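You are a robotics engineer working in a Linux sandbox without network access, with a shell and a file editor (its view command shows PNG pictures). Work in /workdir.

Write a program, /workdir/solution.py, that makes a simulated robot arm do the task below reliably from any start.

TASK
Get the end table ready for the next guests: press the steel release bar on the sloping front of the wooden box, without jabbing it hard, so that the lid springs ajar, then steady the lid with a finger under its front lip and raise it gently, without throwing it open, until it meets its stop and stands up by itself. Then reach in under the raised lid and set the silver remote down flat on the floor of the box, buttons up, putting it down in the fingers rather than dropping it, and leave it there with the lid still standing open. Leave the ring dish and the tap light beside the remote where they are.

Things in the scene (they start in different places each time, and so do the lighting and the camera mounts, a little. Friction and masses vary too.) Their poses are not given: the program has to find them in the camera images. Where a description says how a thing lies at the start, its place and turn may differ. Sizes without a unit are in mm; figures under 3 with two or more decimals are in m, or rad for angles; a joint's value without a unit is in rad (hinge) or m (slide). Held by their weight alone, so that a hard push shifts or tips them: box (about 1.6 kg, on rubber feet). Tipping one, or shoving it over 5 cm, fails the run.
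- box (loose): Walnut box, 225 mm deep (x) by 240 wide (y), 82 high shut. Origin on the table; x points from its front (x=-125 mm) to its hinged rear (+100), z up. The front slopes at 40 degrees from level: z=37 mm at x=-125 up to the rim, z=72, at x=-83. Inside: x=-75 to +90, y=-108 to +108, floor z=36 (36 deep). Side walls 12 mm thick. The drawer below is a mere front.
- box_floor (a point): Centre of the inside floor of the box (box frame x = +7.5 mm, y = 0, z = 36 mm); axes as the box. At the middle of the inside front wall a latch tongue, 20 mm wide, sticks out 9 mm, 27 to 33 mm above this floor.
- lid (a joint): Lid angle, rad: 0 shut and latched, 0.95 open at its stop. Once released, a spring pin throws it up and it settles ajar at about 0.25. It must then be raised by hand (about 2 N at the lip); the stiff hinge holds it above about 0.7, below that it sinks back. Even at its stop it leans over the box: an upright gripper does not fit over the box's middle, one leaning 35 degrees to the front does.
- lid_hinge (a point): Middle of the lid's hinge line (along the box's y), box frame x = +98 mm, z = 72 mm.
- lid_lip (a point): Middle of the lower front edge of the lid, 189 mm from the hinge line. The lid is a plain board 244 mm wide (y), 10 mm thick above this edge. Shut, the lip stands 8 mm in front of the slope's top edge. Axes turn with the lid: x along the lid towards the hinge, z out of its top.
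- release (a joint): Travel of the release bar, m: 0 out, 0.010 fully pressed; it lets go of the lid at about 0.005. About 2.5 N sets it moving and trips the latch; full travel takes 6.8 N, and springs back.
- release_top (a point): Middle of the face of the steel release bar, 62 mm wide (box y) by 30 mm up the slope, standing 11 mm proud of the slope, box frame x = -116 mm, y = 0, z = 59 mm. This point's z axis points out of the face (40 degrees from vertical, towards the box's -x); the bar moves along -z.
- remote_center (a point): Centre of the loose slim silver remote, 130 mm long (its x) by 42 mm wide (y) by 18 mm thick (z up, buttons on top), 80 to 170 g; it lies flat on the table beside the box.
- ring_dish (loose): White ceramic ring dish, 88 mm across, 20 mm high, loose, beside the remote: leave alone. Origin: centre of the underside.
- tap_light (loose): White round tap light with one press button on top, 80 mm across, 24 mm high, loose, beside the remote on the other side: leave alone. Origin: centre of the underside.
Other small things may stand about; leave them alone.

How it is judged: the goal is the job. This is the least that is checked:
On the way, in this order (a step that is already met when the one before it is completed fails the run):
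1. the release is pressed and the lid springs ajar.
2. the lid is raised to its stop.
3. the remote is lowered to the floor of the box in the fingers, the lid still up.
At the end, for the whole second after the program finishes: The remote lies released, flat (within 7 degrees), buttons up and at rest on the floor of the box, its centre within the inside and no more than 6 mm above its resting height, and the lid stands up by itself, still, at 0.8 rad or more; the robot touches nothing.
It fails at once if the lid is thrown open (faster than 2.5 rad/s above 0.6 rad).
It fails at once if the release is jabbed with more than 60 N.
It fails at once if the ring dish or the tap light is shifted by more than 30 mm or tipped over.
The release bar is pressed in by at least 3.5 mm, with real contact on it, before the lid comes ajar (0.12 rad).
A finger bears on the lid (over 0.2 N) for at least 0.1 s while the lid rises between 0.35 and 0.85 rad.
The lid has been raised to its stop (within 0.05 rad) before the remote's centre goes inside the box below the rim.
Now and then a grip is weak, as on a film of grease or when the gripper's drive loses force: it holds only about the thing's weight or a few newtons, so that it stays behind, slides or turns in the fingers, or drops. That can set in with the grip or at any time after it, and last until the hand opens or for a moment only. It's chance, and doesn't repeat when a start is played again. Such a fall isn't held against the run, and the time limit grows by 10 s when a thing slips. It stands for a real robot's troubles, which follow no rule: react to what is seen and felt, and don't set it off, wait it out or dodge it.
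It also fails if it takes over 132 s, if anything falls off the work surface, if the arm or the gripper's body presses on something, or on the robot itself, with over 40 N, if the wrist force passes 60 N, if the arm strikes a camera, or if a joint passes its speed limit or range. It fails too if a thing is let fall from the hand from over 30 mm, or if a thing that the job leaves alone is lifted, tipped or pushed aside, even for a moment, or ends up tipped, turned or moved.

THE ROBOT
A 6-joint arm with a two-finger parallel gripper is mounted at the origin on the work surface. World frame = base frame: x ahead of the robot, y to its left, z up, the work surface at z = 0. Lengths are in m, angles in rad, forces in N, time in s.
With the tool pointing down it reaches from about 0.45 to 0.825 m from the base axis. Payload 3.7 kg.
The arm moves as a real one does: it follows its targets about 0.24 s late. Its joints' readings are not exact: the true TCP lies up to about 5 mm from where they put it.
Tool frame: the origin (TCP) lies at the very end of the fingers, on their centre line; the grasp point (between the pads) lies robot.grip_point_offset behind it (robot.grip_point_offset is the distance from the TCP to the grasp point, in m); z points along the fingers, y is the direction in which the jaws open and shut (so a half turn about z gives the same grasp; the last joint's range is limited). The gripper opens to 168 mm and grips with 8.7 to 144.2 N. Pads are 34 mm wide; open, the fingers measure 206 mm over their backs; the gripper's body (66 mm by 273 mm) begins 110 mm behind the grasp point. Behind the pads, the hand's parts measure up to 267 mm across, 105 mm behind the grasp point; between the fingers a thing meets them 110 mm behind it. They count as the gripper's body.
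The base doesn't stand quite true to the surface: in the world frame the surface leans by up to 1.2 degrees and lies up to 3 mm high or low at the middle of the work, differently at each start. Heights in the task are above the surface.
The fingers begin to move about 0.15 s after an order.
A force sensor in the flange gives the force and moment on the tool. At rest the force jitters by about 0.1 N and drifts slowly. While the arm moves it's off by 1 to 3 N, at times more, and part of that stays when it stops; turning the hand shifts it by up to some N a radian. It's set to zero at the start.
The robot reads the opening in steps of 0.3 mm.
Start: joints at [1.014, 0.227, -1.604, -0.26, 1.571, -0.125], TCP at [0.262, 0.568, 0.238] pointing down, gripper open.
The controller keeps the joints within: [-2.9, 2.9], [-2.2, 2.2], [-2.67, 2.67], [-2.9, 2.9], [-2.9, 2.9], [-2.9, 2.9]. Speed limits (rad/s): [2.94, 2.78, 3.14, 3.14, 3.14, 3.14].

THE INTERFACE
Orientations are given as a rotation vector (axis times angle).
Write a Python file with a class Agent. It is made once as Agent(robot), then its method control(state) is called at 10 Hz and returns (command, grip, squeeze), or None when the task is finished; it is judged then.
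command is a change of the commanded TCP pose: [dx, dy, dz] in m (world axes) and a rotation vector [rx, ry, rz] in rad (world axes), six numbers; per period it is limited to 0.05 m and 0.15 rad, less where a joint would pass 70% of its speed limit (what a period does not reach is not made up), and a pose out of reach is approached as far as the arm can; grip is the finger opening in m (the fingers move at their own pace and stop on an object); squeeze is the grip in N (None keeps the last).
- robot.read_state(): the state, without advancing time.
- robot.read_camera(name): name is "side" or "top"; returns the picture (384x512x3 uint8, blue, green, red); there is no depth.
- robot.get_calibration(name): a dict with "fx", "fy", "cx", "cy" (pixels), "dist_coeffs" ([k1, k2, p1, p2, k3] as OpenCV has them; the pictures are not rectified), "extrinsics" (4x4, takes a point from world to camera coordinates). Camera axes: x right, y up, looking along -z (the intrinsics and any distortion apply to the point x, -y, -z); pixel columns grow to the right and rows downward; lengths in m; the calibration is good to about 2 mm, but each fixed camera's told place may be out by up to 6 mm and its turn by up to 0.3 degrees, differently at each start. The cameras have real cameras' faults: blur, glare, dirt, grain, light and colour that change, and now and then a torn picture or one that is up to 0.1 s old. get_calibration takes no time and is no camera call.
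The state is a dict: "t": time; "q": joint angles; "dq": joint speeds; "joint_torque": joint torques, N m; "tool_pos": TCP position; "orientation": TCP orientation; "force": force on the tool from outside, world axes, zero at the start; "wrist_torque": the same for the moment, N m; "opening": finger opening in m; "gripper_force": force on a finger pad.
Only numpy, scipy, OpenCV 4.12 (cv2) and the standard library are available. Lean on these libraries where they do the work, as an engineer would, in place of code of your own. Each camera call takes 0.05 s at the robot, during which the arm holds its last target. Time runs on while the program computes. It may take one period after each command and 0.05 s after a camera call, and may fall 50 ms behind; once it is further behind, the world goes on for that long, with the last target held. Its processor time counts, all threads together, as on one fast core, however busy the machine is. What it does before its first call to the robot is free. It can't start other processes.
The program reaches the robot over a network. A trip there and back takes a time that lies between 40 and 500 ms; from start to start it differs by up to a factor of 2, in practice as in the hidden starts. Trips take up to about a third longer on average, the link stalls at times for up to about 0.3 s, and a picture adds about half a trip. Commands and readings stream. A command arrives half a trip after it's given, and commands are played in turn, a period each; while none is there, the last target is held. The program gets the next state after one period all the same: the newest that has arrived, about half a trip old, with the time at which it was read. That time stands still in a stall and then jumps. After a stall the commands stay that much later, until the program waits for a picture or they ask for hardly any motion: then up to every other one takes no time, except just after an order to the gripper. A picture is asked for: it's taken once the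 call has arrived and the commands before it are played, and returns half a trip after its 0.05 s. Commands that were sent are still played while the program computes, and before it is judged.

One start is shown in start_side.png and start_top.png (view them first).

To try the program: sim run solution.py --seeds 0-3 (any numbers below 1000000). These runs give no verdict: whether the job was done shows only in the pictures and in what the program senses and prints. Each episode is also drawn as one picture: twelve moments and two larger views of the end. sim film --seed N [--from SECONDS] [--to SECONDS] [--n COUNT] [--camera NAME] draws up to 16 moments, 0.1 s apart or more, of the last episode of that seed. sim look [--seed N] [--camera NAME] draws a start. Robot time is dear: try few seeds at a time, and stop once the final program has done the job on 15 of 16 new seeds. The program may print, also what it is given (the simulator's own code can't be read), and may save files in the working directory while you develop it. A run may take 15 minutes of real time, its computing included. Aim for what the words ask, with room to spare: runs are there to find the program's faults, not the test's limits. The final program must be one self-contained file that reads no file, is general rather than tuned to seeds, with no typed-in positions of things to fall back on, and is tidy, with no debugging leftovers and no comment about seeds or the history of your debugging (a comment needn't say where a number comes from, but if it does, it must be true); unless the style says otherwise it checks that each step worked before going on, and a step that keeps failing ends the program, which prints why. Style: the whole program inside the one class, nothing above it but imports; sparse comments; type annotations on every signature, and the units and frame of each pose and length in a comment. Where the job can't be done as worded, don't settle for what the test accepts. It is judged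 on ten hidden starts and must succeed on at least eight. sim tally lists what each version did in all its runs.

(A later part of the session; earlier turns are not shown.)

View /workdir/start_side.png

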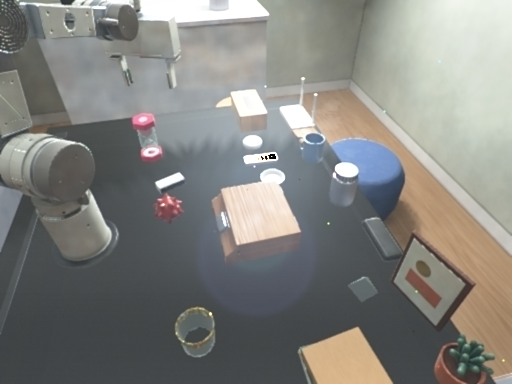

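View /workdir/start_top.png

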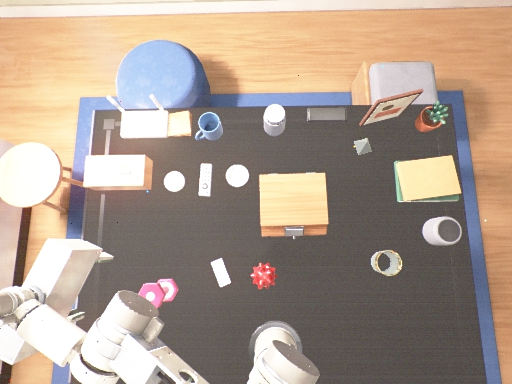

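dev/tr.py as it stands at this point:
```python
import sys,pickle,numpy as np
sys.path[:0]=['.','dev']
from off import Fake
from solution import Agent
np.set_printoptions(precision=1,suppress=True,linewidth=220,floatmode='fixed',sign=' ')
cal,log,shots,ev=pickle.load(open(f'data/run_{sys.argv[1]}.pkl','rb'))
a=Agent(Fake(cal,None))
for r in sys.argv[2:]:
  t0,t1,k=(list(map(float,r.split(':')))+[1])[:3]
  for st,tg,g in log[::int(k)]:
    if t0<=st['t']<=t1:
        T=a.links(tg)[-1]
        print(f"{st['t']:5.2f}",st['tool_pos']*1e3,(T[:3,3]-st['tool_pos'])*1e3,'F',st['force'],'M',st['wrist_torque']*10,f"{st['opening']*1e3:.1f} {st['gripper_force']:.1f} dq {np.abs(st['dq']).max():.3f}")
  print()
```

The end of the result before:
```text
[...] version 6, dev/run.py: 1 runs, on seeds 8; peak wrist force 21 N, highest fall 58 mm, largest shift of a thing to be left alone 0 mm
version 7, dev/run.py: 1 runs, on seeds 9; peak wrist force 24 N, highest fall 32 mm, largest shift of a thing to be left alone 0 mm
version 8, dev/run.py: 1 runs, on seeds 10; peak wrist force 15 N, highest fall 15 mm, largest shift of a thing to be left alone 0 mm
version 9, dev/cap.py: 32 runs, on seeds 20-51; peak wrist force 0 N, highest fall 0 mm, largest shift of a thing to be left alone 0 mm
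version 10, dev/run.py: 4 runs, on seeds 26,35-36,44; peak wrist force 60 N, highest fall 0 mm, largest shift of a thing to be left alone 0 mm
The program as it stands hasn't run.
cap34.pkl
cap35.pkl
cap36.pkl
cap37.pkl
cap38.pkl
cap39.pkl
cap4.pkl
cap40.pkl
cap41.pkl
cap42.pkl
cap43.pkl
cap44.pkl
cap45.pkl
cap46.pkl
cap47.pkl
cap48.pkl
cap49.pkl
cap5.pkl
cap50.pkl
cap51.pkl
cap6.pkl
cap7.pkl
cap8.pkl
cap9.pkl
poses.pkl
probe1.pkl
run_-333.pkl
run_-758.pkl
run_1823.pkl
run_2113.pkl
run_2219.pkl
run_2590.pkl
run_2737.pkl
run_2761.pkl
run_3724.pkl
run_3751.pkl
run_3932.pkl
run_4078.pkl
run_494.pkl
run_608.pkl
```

```bash
cd /workdir; sed -n 636,692p solution.py; python3 - <<E
import pickle,numpy as np
for t in ('2113','3751','3932'):
    cal,log,shots,ev=pickle.load(open(f'data/run_{t}.pkl','rb'))
    print(t); print('\n'.join(e for e in ev if 'fit' not in e))
    f=np.array([np.linalg.norm(l[0]['force']) for l in log]); ts=np.array([l[0]['t'] for l in log])
    print([(round(ts[i],1),round(f[i])) for i in range(1,len(f)-1) if f[i]>9 and f[i]>=f[max(0,i-10):i+10].max()])
E
```

View /workdir/pics/film_69_44.png

```text

    def lifted(self, grasp: np.ndarray) -> np.ndarray:
        """World pose of the hand once the remote is raised from a grasp; less far under the lid."""
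        return self.pose((0, 0, .015)) @ grasp if self.in_box(grasp[:3, 3]) else self.above(grasp, self.LIFT_OFF)

    def plan_pick(self) -> Optional[tuple[float, float]]:
        """Lean and flip (rad) of a grasp that can be reached and that lets the remote into the box."""
        remote, best, choice = self.frames()["remote"], .002, None
        for lean, flip in itertools.product(np.radians([35, 31]), (0, np.pi)):
            grasp = remote @ self.grasp(lean, flip)
            descent = self.line(self.joints(self.above(grasp, .045)), grasp)
            ease = 1 - .05 * descent[-1, 5] ** 2 - (np.radians(35) - lean)
            merit = ease * self.merit(descent, self.PICK_OPENING, contact=True)
            if merit > best:
                merit = min(merit, ease * self.plan_carry(self.lifted(grasp), np.linalg.inv(self.grasp(lean, 0)))[0])
            if merit > best:
                best, choice = merit, (lean, flip)
        return choice

    def plan_turn(self) -> tuple[float, float]:
        """Flip of an upright grasp, and the least turn (rad) of the remote that makes it fit for a pick."""
        lying, remote = self.remote_pose, self.frames()["remote"]
        for turn in () if self.in_box(remote[:3, 3]) else (.5, -.5, 1, -1, 1.5, -1.5):
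            self.remote_pose = lying @ self.pose(turn=(0, 0, turn))
            helps = self.plan_pick()
            self.remote_pose = lying
            for flip in (0, np.pi) if helps else ():
                path = self.line(self.joints(remote @ self.grasp(0, flip)), remote @ self.grasp(0, flip + turn))
                if abs(path[0, 5]) < 1.7 and self.merit(path, self.PICK_OPENING) > 0:
                    return flip, turn
        raise self.Failure("no grasp of the remote is within reach and clear of the box")

    # ---- motion

    def step(self, q: Optional[np.ndarray] = None) -> tuple:
        """One period's command, to the corrected joint angles q or holding still."""
        before = self.links(self.target)[-1]
        if q is not None:
            self.target = q - self.x[self.JOINTS]
        after = self.links(self.target)[-1]
        turn = Rotation.from_matrix(after[:3, :3] @ before[:3, :3].T).as_rotvec()
        return np.concatenate([after[:3, 3] - before[:3, 3], turn]), self.grip, self.squeeze

    def lag(self) -> np.ndarray:
        """How far the TCP was last read short of its target, m, world axes."""
        return self.links(self.target)[-1][:3, 3] - self.state["tool_pos"]

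    def settle(self) -> Steps:
        for _ in range(20):
            yield self.step()
            if np.linalg.norm(self.lag()) < .0015 and np.abs(self.state["dq"]).max() < .02:
                return

    def follow(self, path: np.ndarray, speed: float, alarm: Optional[Callable[[], bool]] = None) -> Steps:
        """Runs a path smoothly at up to `speed` (m/s); False if the alarm stopped it."""
        tips = np.array([self.links(q)[-1][:3, 3] for q in path])
        spans = np.maximum(np.linalg.norm(np.diff(tips, axis=0), axis=1) / speed,
2113
[  1.2] lift [ 0.1  0.3 -0. ]
[ 11.2] feel True 6.1 expected 15.0
[ 25.3] feel True 3.8 expected 6.0
[ 29.8] pick [0.61 3.14]
[ 42.4] feel True 6.6 expected 7.0
[ 47.2] hold [5.  0.6 1.1 2.5 3.6 4.6 4.9 4.1 2.9 3.3 3.  2.6]
[ 57.8] feel True 5.5 expected 5.0
[(np.float64(43.1), 16), (np.float64(58.3), 9)]
3751
[  0.9] lift [-0.07  0.45  0.  ]
[ 11.3] feel True 5.6 expected 15.0
[ 24.8] feel True 6.9 expected 6.0
[ 28.4] pick [0.54 0.  ]
[ 41.1] feel True 10.3 expected 7.0
[ 43.3] ALARM 0.025232 [-0.6 -1.4 -1.6]
[ 49.7] pick [0.54 0.  ]
[ 61.9] feel True 10.8 expected 7.0
[ 66.0] hold [6.4 3.1 4.4 5.1 6.1 6.3 6.9 7.8 3.8 2.3 2.3 1. ]
[ 78.2] feel True 5.5 expected 5.0
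[(np.float64(25.0), 10), (np.float64(41.4), 34), (np.float64(62.3), 23), (np.float64(78.6), 9)]
3932
[  1.3] lift [ 0.1  0.3 -0. ]
[ 10.7] feel True 5.3 expected 15.0
[ 25.7] feel True 3.4 expected 6.0
[ 30.1] pick [0.61 3.14]
[ 43.2] feel True 8.3 expected 7.0
[ 48.1] hold [6.4 1.3 2.1 3.1 6.2 7.  6.8 5.4 4.2 2.6 2.9 2.6]
[ 62.0] feel True 5.2 expected 5.0
[(np.float64(43.8), 33), (np.float64(62.4), 12)]
```

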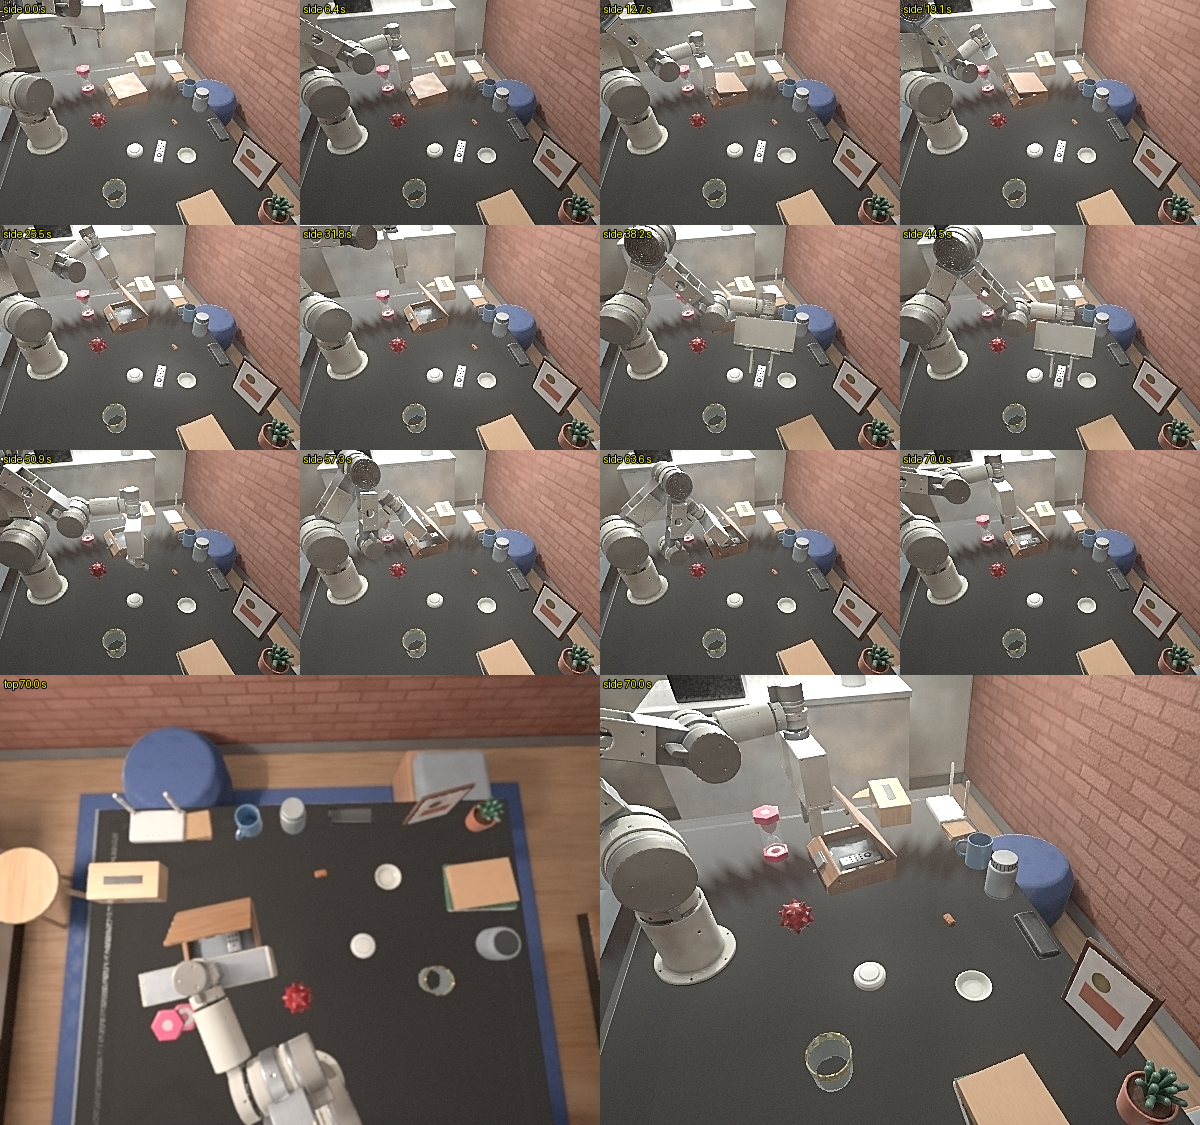

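```bash
cd /workdir; python3 dev/tr.py 3751 38.8:42.4 60.5:63;python3 dev/tr.py 3932 41:44.6; python3 dev/tr.py 2113 41:43.8
```

```text
38.83 [ 539.2  105.2   19.0] [-0.0  0.0 -3.1] F [-0.4 -1.8 -1.1] M [-15.0   4.1  -0.2] 64.1 0.0 dq 0.023
38.93 [ 539.2  105.2   18.4] [-0.0 -0.0 -2.4] F [-0.6 -1.8 -0.9] M [-15.0   4.2  -0.2] 64.1 0.0 dq 0.024
39.02 [ 539.2  105.3   17.8] [ 0.0 -0.0 -1.9] F [-0.4 -1.8 -0.6] M [-14.9   4.2  -0.1] 64.1 0.0 dq 0.023
39.12 [ 539.1  105.3   17.3] [ 0.0 -0.0 -1.5] F [-0.5 -2.1 -1.1] M [-15.0   4.2  -0.1] 64.1 0.0 dq 0.019
39.23 [ 539.2  105.3   16.9] [ 0.0 -0.0 -1.5] F [-0.4 -1.9 -1.0] M [-15.0   4.3  -0.1] 64.1 0.0 dq 0.014
39.33 [ 539.2  105.2   16.6] [-0.0 -0.0 -1.5] F [-0.4 -1.6 -1.4] M [-15.0   4.3  -0.2] 64.1 0.0 dq 0.014
39.42 [ 539.2  105.3   16.2] [ 0.0 -0.0 -1.5] F [-0.3 -1.4 -1.4] M [-15.0   4.3   0.0] 64.1 0.0 dq 0.010
39.53 [ 539.2  105.3   16.1] [ 0.0 -0.0 -1.5] F [-0.6 -1.2 -1.4] M [-14.9   4.3   0.0] 64.1 0.0 dq 0.005
39.63 [ 539.2  105.2   16.0] [-0.0  0.0 -1.5] F [-0.2 -1.3 -1.6] M [-14.8   4.3   0.0] 64.1 0.0 dq 0.006
39.73 [ 539.3  105.2   15.9] [-0.1  0.0 -1.5] F [-0.4 -1.3 -1.5] M [-14.9   4.2  -0.0] 64.1 0.0 dq 0.011
39.83 [ 539.2  105.2   15.6] [-0.0  0.0 -1.5] F [-0.1 -1.1 -1.2] M [-14.7   4.1  -0.1] 64.1 0.0 dq 0.014
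39.93 [ 539.2  105.3   15.2] [ 0.0 -0.0 -1.5] F [ 0.2 -1.2 -0.9] M [-14.8   4.1  -0.1] 64.1 0.0 dq 0.013
40.03 [ 539.2  105.3   14.8] [ 0.0 -0.0 -1.5] F [-0.2 -1.3 -1.0] M [-14.7   4.1  -0.1] 64.1 0.0 dq 0.009
40.12 [ 539.1  105.3   14.7] [ 0.0 -0.0 -1.5] F [-0.0 -1.2 -0.9] M [-14.8   4.1  -0.1] 64.1 0.0 dq 0.005
40.22 [ 539.2  105.3   14.6] [ 0.0 -0.0 -1.5] F [ 0.2 -1.3 -0.8] M [-14.8   4.1  -0.2] 64.1 0.0 dq 0.005
40.33 [ 539.2  105.2   14.5] [-0.0  0.0 -1.5] F [ 0.0 -1.4 -1.0] M [-14.7   4.2  -0.1] 64.1 0.0 dq 0.009
40.43 [ 539.2  105.2   14.2] [-0.0  0.0 -1.5] F [-0.4 -1.0 -1.0] M [-14.7   4.1  -0.0] 64.1 0.0 dq 0.013
40.52 [ 539.2  105.2   13.8] [-0.0 -0.0 -1.5] F [-0.4 -1.1 -0.7] M [-14.7   4.2  -0.1] 64.1 0.0 dq 0.014
40.63 [ 539.1  105.3   13.4] [ 0.0 -0.0 -1.5] F [-0.5 -0.9 -1.4] M [-14.8   4.3   0.1] 64.1 0.0 dq 0.010
40.73 [ 539.1  105.3   13.2] [ 0.0 -0.0 -1.5] F [-0.1 -1.2 -1.3] M [-14.8   4.2  -0.1] 64.1 0.0 dq 0.007
40.83 [ 539.2  105.3   13.1] [ 0.0 -0.0 -1.5] F [-0.4 -1.3 -1.0] M [-14.8   4.2  -0.1] 64.1 0.0 dq 0.005
40.93 [ 539.2  105.2   13.0] [-0.0  0.0 -1.5] F [-0.2 -1.2 -1.1] M [-14.8   4.2  -0.0] 64.1 0.0 dq 0.007
41.02 [ 539.3  105.2   12.9] [-0.1  0.0 -0.2] F [-1.6 -1.3  1.7] M [-11.3   6.5   1.8] 64.1 1.3 dq 0.012
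41.12 [ 539.4  105.3   12.7] [-0.2 -0.0  0.4] F [-6.2 -3.0  8.1] M [-7.2 15.9  7.1] 64.1 4.7 dq 0.015
41.23 [ 539.5  105.3   12.6] [-0.3 -0.1  1.1] F [-12.4  -5.4  15.6] M [-2.9 28.9 14.4] 64.1 8.5 dq 0.012
41.33 [ 539.5  105.3   12.5] [-0.3 -0.1  1.8] F [-18.2  -7.0  21.8] M [  1.3  40.8  21.2] 64.1 11.5 dq 0.008
41.42 [ 539.6  105.3   12.5] [-0.4 -0.1  2.4] F [-20.8  -7.9  25.4] M [  3.5  47.3  25.1] 64.1 13.2 dq 0.003
41.53 [ 539.6  105.3   12.5] [-0.4 -0.1  3.0] F [-21.1  -7.7  25.1] M [  3.8  47.7  25.4] 64.1 13.1 dq 0.002
41.62 [ 539.5  105.3   12.6] [-0.3 -0.1  3.1] F [-15.9  -6.1  17.7] M [-2.4 36.9 19.0] 64.1 9.5 dq 0.017
41.73 [ 539.4  105.3   12.8] [-0.2 -0.1  2.9] F [-5.6 -3.1  3.9] M [-12.4  14.8   5.9] 64.1 2.6 dq 0.023
41.83 [ 539.4  105.3   13.2] [-0.2 -0.0  2.5] F [-0.3 -1.3 -2.0] M [-14.9   4.3  -0.1] 64.1 0.0 dq 0.026
41.93 [ 539.4  105.2   13.9] [-0.2  0.1  1.8] F [-0.6 -1.3 -1.8] M [-15.0   4.5   0.1] 64.1 0.0 dq 0.030
42.02 [ 539.7  105.1   14.7] [-0.5  0.2  1.0] F [-1.1 -1.1 -1.2] M [-14.9   4.5   0.2] 64.1 0.0 dq 0.030
42.12 [ 539.9  105.0   15.5] [-0.7  0.3  0.2] F [-0.7 -1.3 -1.3] M [-14.8   4.4   0.1] 64.1 0.0 dq 0.020
42.23 [ 539.8  105.0   15.8] [-0.6  0.3 -0.2] F [-0.3 -1.3 -1.4] M [-14.8   4.3  -0.1] 61.4 0.0 dq 0.009
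42.33 [ 539.5  105.0   15.7] [-0.3  0.2 -0.1] F [-0.2 -1.7 -0.9] M [-14.9   4.1  -0.2] 48.3 0.0 dq 0.005

60.53 [ 540.2  105.5   16.1] [-0.0 -0.0 -1.5] F [-0.2 -1.8 -1.1] M [-15.0   4.2  -0.2] 64.1 0.0 dq 0.014
60.62 [ 540.2  105.5   15.7] [ 0.0 -0.0 -1.5] F [-0.8 -1.6 -0.7] M [-14.9   4.3   0.0] 64.1 0.0 dq 0.014
60.73 [ 540.1  105.5   15.4] [ 0.0 -0.0 -1.5] F [-1.0 -1.5 -0.6] M [-14.9   4.3   0.0] 64.1 0.0 dq 0.009
60.83 [ 540.1  105.5   15.2] [ 0.0 -0.0 -1.5] F [-0.8 -1.6 -1.0] M [-14.8   4.3  -0.1] 64.1 0.0 dq 0.005
60.92 [ 540.2  105.5   15.1] [ 0.0 -0.0 -1.5] F [-0.7 -1.3 -1.0] M [-14.9   4.3   0.0] 64.1 0.0 dq 0.004
61.03 [ 540.2  105.5   15.0] [-0.1  0.0 -1.5] F [-1.0 -1.4 -0.7] M [-14.7   4.3   0.1] 64.1 0.0 dq 0.008
61.13 [ 540.2  105.5   14.7] [-0.0 -0.0 -1.5] F [-1.2 -1.2 -0.7] M [-14.8   4.5   0.2] 64.1 0.0 dq 0.013
61.23 [ 540.2  105.5   14.3] [-0.0 -0.0 -1.5] F [-0.5 -1.3 -0.9] M [-14.8   4.2  -0.0] 64.1 0.0 dq 0.014
61.33 [ 540.1  105.5   14.0] [ 0.0 -0.0 -1.5] F [-0.4 -1.5 -0.8] M [-14.8   4.2  -0.1] 64.1 0.0 dq 0.011
61.43 [ 540.1  105.5   13.7] [ 0.0 -0.0 -1.5] F [-0.4 -1.1 -1.2] M [-14.8   4.2   0.0] 64.1 0.0 dq 0.005
61.53 [ 540.2  105.5   13.7] [ 0.0 -0.0 -1.5] F [-0.4 -1.3 -1.0] M [-14.8   4.3  -0.1] 64.1 0.0 dq 0.005
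61.62 [ 540.2  105.5   13.6] [-0.0 -0.0 -1.5] F [-0.6 -1.2 -0.8] M [-14.7   4.2  -0.0] 64.1 0.0 dq 0.009
61.71 [ 540.2  105.5   13.4] [-0.1  0.0 -1.5] F [-0.5 -0.9 -0.8] M [-14.8   4.2  -0.0] 64.1 0.0 dq 0.012
61.83 [ 540.2  105.5   13.0] [-0.0 -0.0 -0.2] F [-0.2 -1.3  1.1] M [-12.8   4.5   0.1] 64.1 0.8 dq 0.014
61.93 [ 540.3  105.5   12.8] [-0.1 -0.0  0.4] F [-4.4 -2.6  7.0] M [-7.5 13.8  5.3] 64.1 4.0 dq 0.012
62.02 [ 540.4  105.5   12.7] [-0.2 -0.1  1.0] F [-7.8 -4.1 11.4] M [-5.0 21.2  9.6] 64.1 6.1 dq 0.008
62.13 [ 540.4  105.5   12.7] [-0.3 -0.1  1.7] F [-10.7  -5.4  15.2] M [-3.0 28.0 13.3] 64.1 7.8 dq 0.006
62.23 [ 540.5  105.5   12.6] [-0.3 -0.1  2.3] F [-13.4  -6.0  17.8] M [-0.9 33.0 16.4] 64.1 9.2 dq 0.005
62.33 [ 540.5  105.5   12.6] [-0.3 -0.1  2.9] F [-13.6  -6.0  17.9] M [-0.5 34.0 17.0] 64.1 9.3 dq 0.001
62.42 [ 540.5  105.5   12.7] [-0.3 -0.1  3.1] F [-11.7  -5.0  14.2] M [-3.2 30.5 14.9] 64.1 7.6 dq 0.013
62.52 [ 540.4  105.5   12.9] [-0.2 -0.1  2.9] F [-3.7 -3.7  3.8] M [-12.8  12.5   4.5] 64.1 2.3 dq 0.020
62.62 [ 540.3  105.5   13.2] [-0.1 -0.1  2.5] F [-0.4 -1.9 -0.5] M [-15.0   4.2  -0.1] 64.1 0.0 dq 0.025
62.73 [ 540.4  105.4   14.0] [-0.3  0.0  1.8] F [-0.4 -1.5 -1.1] M [-15.0   4.2  -0.1] 64.1 0.0 dq 0.029
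62.83 [ 540.7  105.3   14.9] [-0.5  0.1  0.9] F [-0.6 -2.2 -1.0] M [-15.0   4.3  -0.1] 64.1 0.0 dq 0.029
62.92 [ 540.9  105.3   15.6] [-0.7  0.2  0.2] F [-0.9 -1.9 -1.5] M [-15.0   4.5  -0.1] 64.1 0.0 dq 0.020

41.04 [ 545.1 -234.0   21.0] [ 0.0 -0.0 -3.2] F [-1.3 -2.5  1.0] M [14.2 -6.7 -0.5] 64.1 0.0 dq 0.016
41.14 [ 545.1 -234.0   20.5] [ 0.1 -0.0 -3.2] F [-1.3 -1.6  0.7] M [14.2 -6.8 -0.3] 64.1 0.0 dq 0.014
41.24 [ 545.0 -234.0   20.0] [ 0.1 -0.0 -3.2] F [-0.8 -1.8  0.9] M [14.2 -6.8 -0.3] 64.1 0.0 dq 0.008
41.34 [ 545.1 -234.0   19.8] [ 0.1 -0.0 -3.2] F [-0.8 -2.2  1.0] M [14.1 -6.7 -0.4] 64.1 0.0 dq 0.006
41.43 [ 545.1 -234.0   19.7] [ 0.0 -0.0 -3.2] F [-0.5 -2.1  1.0] M [14.1 -6.8 -0.3] 64.1 0.0 dq 0.006
41.53 [ 545.1 -234.0   19.5] [-0.0 -0.0 -3.2] F [-0.7 -2.0  1.0] M [14.0 -6.7 -0.3] 64.1 0.0 dq 0.010
41.62 [ 545.1 -234.0   19.1] [ 0.0 -0.0 -3.2] F [-0.8 -1.9  0.8] M [14.1 -6.7 -0.4] 64.1 0.0 dq 0.013
41.74 [ 545.1 -234.0   18.4] [ 0.1 -0.0 -2.5] F [-0.6 -2.0  1.0] M [14.2 -6.8 -0.3] 64.1 0.0 dq 0.016
41.83 [ 545.0 -234.0   17.8] [ 0.1 -0.1 -1.9] F [-1.0 -2.4  0.7] M [14.2 -6.7 -0.4] 64.1 0.0 dq 0.015
41.94 [ 545.0 -234.0   17.2] [ 0.2 -0.1 -1.5] F [-1.1 -2.5  0.6] M [14.2 -6.8 -0.5] 64.1 0.0 dq 0.012
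42.04 [ 545.0 -234.0   16.8] [ 0.2 -0.1 -1.5] F [-0.9 -2.5  0.4] M [14.2 -6.7 -0.5] 64.1 0.0 dq 0.008
42.14 [ 545.0 -234.0   16.6] [ 0.2 -0.1 -1.5] F [-1.0 -2.4  0.5] M [14.2 -6.7 -0.6] 64.1 0.0 dq 0.006
42.24 [ 545.0 -234.0   16.5] [ 0.1 -0.1 -1.5] F [-1.1 -2.5  0.5] M [14.2 -6.7 -0.6] 64.1 0.0 dq 0.006
42.33 [ 545.0 -234.0   16.2] [ 0.1 -0.0 -1.5] F [-0.7 -2.4  0.6] M [14.1 -6.7 -0.4] 64.1 0.0 dq 0.007
42.43 [ 545.0 -234.0   16.0] [ 0.2 -0.1 -1.5] F [-1.2 -2.2  0.6] M [14.3 -6.7 -0.4] 64.1 0.0 dq 0.005
42.53 [ 544.9 -234.0   15.8] [ 0.2 -0.1 -1.5] F [-1.1 -1.9  0.7] M [14.1 -6.8 -0.4] 64.1 0.0 dq 0.003
42.64 [ 545.0 -234.0   15.8] [ 0.2 -0.1 -1.5] F [-1.3 -1.9  1.1] M [14.1 -6.8 -0.4] 64.1 0.0 dq 0.005
42.74 [ 545.0 -234.0   15.6] [ 0.1 -0.1 -1.5] F [-1.1 -1.7  1.2] M [14.1 -6.8 -0.4] 64.1 0.0 dq 0.006
42.83 [ 544.9 -234.0   15.3] [ 0.2 -0.1 -1.5] F [-1.1 -2.1  1.2] M [14.1 -6.9 -0.4] 64.1 0.0 dq 0.008
42.92 [ 544.9 -234.0   15.0] [ 0.2 -0.1 -1.5] F [-1.3 -2.0  1.5] M [13.5 -6.9 -0.3] 64.1 0.2 dq 0.006
43.04 [ 545.0 -234.0   14.9] [ 0.1 -0.0 -1.5] F [-2.4 -1.5  3.3] M [12.0 -3.3 -2.6] 63.8 1.0 dq 0.005
43.14 [ 545.1 -234.0   14.8] [ 0.0 -0.0 -0.2] F [-4.2 -1.0  5.6] M [10.0  1.3 -5.3] 63.8 2.2 dq 0.006
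43.24 [ 545.2 -234.1   14.7] [-0.0  0.0  0.3] F [-6.3  0.8  9.0] M [ 8.7  8.0 -9.4] 63.8 3.9 dq 0.005
43.34 [ 545.2 -234.1   14.6] [-0.1  0.1  0.9] F [-8.2  2.2 11.2] M [  9.0  12.6 -12.3] 63.8 5.1 dq 0.004
43.44 [ 545.2 -234.2   14.6] [-0.1  0.1  1.6] F [-9.8  3.9 13.4] M [  9.4  17.7 -15.3] 63.8 6.3 dq 0.005
43.52 [ 545.2 -234.2   14.5] [-0.1  0.1  2.2] F [-11.2   5.6  16.6] M [ 10.0  23.8 -19.0] 63.8 7.8 dq 0.005
43.64 [ 545.3 -234.2   14.4] [-0.2  0.2  2.9] F [-15.4   9.8  22.5] M [ 11.1  35.9 -26.6] 63.8 10.9 dq 0.005
43.73 [ 545.3 -234.3   14.4] [-0.2  0.2  3.2] F [-17.0  11.9  25.3] M [ 11.9  41.9 -30.5] 63.8 12.4 dq 0.001
43.83 [ 545.3 -234.3   14.4] [-0.2  0.2  3.2] F [-17.2  11.7  25.4] M [ 11.9  41.9 -30.4] 63.8 12.4 dq 0.001
43.94 [ 545.3 -234.3   14.5] [-0.2  0.2  3.1] F [-12.4   7.7  18.2] M [ 13.1  27.6 -22.0] 63.8 8.6 dq 0.009
44.04 [ 545.2 -234.2   14.7] [-0.1  0.1  2.9] F [-6.0  2.3  7.7] M [13.6  6.6 -9.2] 63.8 3.5 dq 0.012
44.13 [ 545.1 -234.1   14.9] [ 0.0  0.0  2.7] F [-3.2 -0.8  2.8] M [13.6 -1.8 -3.6] 63.8 1.1 dq 0.017
44.24 [ 545.0 -233.9   15.3] [ 0.1 -0.1  2.2] F [-1.6 -1.6  0.3] M [14.4 -6.6 -0.4] 64.1 0.0 dq 0.020
44.33 [ 545.1 -234.0   16.1] [ 0.1 -0.1  1.4] F [-1.1 -1.5  0.1] M [14.3 -6.6 -0.2] 64.1 0.0 dq 0.022
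44.43 [ 545.2 -234.0   17.0] [-0.1 -0.1  0.6] F [-1.0 -1.6  0.4] M [14.2 -6.6 -0.2] 64.1 0.0 dq 0.014
44.53 [ 545.3 -234.0   17.4] [-0.2 -0.1  0.2] F [-1.2 -1.7  0.7] M [14.1 -6.6 -0.3] 59.6 0.0 dq 0.005

41.01 [ 617.9 -135.2   16.8] [ 0.0 -0.0 -3.2] F [-0.3  1.3  0.8] M [-12.7  -9.2   0.5] 64.1 0.0 dq 0.011
41.12 [ 617.9 -135.2   16.1] [ 0.0 -0.0 -3.2] F [-0.7  1.1  0.9] M [-12.8  -9.1   0.4] 64.1 0.0 dq 0.011
41.23 [ 617.9 -135.2   15.7] [ 0.1 -0.0 -3.2] F [-0.6  1.4  0.8] M [-12.8  -9.0   0.4] 64.1 0.0 dq 0.007
41.33 [ 617.9 -135.2   15.5] [ 0.0 -0.0 -3.2] F [-0.9  1.4  0.8] M [-12.7  -9.1   0.5] 64.1 0.0 dq 0.004
41.42 [ 618.0 -135.2   15.3] [-0.0  0.0 -3.2] F [-0.6  1.7  0.6] M [-12.6  -9.1   0.6] 64.1 0.0 dq 0.006
41.52 [ 618.0 -135.2   15.1] [-0.0  0.0 -3.2] F [-0.5  1.8  0.6] M [-12.6  -9.1   0.5] 64.1 0.0 dq 0.008
41.62 [ 618.0 -135.2   14.6] [-0.0  0.0 -3.1] F [-0.3  1.3  0.7] M [-12.7  -9.2   0.5] 64.1 0.0 dq 0.010
41.73 [ 618.0 -135.2   14.1] [ 0.0 -0.0 -2.5] F [-0.5  1.3  0.4] M [-12.7  -9.1   0.4] 64.1 0.0 dq 0.010
41.83 [ 618.0 -135.2   13.5] [ 0.0 -0.0 -1.9] F [-0.9  1.2  0.4] M [-12.8  -9.0   0.4] 64.1 0.0 dq 0.012
41.92 [ 618.0 -135.2   13.0] [ 0.0 -0.0 -1.5] F [-0.9  0.9  0.2] M [-12.9  -8.9   0.3] 64.1 0.0 dq 0.010
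42.02 [ 617.9 -135.2   12.6] [ 0.0 -0.0 -1.5] F [-0.8  1.2  0.0] M [-12.8  -9.1   0.4] 64.1 0.0 dq 0.007
42.13 [ 618.0 -135.2   12.3] [ 0.0 -0.0 -1.5] F [-0.9  0.9  0.5] M [-12.8  -9.0   0.3] 64.1 0.0 dq 0.005
42.23 [ 618.0 -135.2   12.1] [-0.0  0.0 -1.5] F [-1.2  1.2  2.1] M [-10.8  -6.1   0.5] 64.1 0.8 dq 0.005
42.32 [ 618.0 -135.2   12.0] [-0.1  0.0 -0.2] F [-1.8  1.3  4.2] M [-8.5 -2.2  0.8] 64.1 1.8 dq 0.003
42.43 [ 618.1 -135.2   12.0] [-0.1  0.0  0.3] F [-2.4  1.7  6.4] M [-5.5  2.2  1.0] 64.1 2.9 dq 0.002
42.53 [ 618.1 -135.2   11.9] [-0.1  0.0  0.9] F [-2.7  1.5  6.9] M [-4.9  3.9  1.3] 64.1 3.2 dq 0.001
42.63 [ 618.1 -135.2   11.9] [-0.1  0.0  1.5] F [-3.5  1.7  7.8] M [-3.8  5.6  1.5] 64.1 3.6 dq 0.002
42.73 [ 618.1 -135.2   11.8] [-0.1  0.0  2.2] F [-4.0  1.9 10.3] M [-1.1 10.1  1.8] 64.1 4.7 dq 0.002
42.82 [ 618.1 -135.3   11.8] [-0.2  0.1  2.9] F [-4.9  2.4 12.8] M [  2.0  15.6   2.5] 64.1 6.1 dq 0.003
42.93 [ 618.2 -135.3   11.7] [-0.2  0.1  3.1] F [-5.4  2.5 14.4] M [  4.1  18.9   2.8] 64.1 6.9 dq 0.001
43.02 [ 618.2 -135.3   11.7] [-0.2  0.1  3.1] F [-5.4  2.5 14.7] M [  4.1  18.9   2.7] 64.1 6.9 dq 0.001
43.10 [ 618.2 -135.3   11.7] [-0.2  0.1  3.1] F [-5.6  2.4 14.7] M [  4.0  18.9   2.7] 64.1 6.9 dq 0.001
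43.23 [ 618.1 -135.2   11.8] [-0.1  0.0  3.1] F [-2.8  0.9 12.1] M [-2.3  8.1  1.6] 64.1 5.6 dq 0.005
43.32 [ 618.0 -135.2   11.9] [-0.0 -0.0  2.9] F [ 0.2  0.1  6.6] M [-9.8 -4.1  0.7] 64.1 2.8 dq 0.007
43.43 [ 617.7 -135.0   12.2] [ 0.3 -0.2  2.6] F [ 0.3  0.5  1.2] M [-12.8  -9.7   0.1] 64.1 0.4 dq 0.028
43.53 [ 617.1 -134.8   12.6] [ 0.8 -0.4  2.2] F [-0.5  1.4 -0.2] M [-12.8  -9.0   0.6] 64.1 0.0 dq 0.015
43.63 [ 617.5 -134.9   13.6] [ 0.5 -0.3  1.3] F [-0.1  1.1 -0.1] M [-12.8  -9.0   0.3] 64.1 0.0 dq 0.011
43.72 [ 617.8 -135.1   14.2] [ 0.2 -0.1  0.6] F [-0.5  1.3  0.1] M [-12.7  -9.0   0.5] 58.7 0.0 dq 0.007
```

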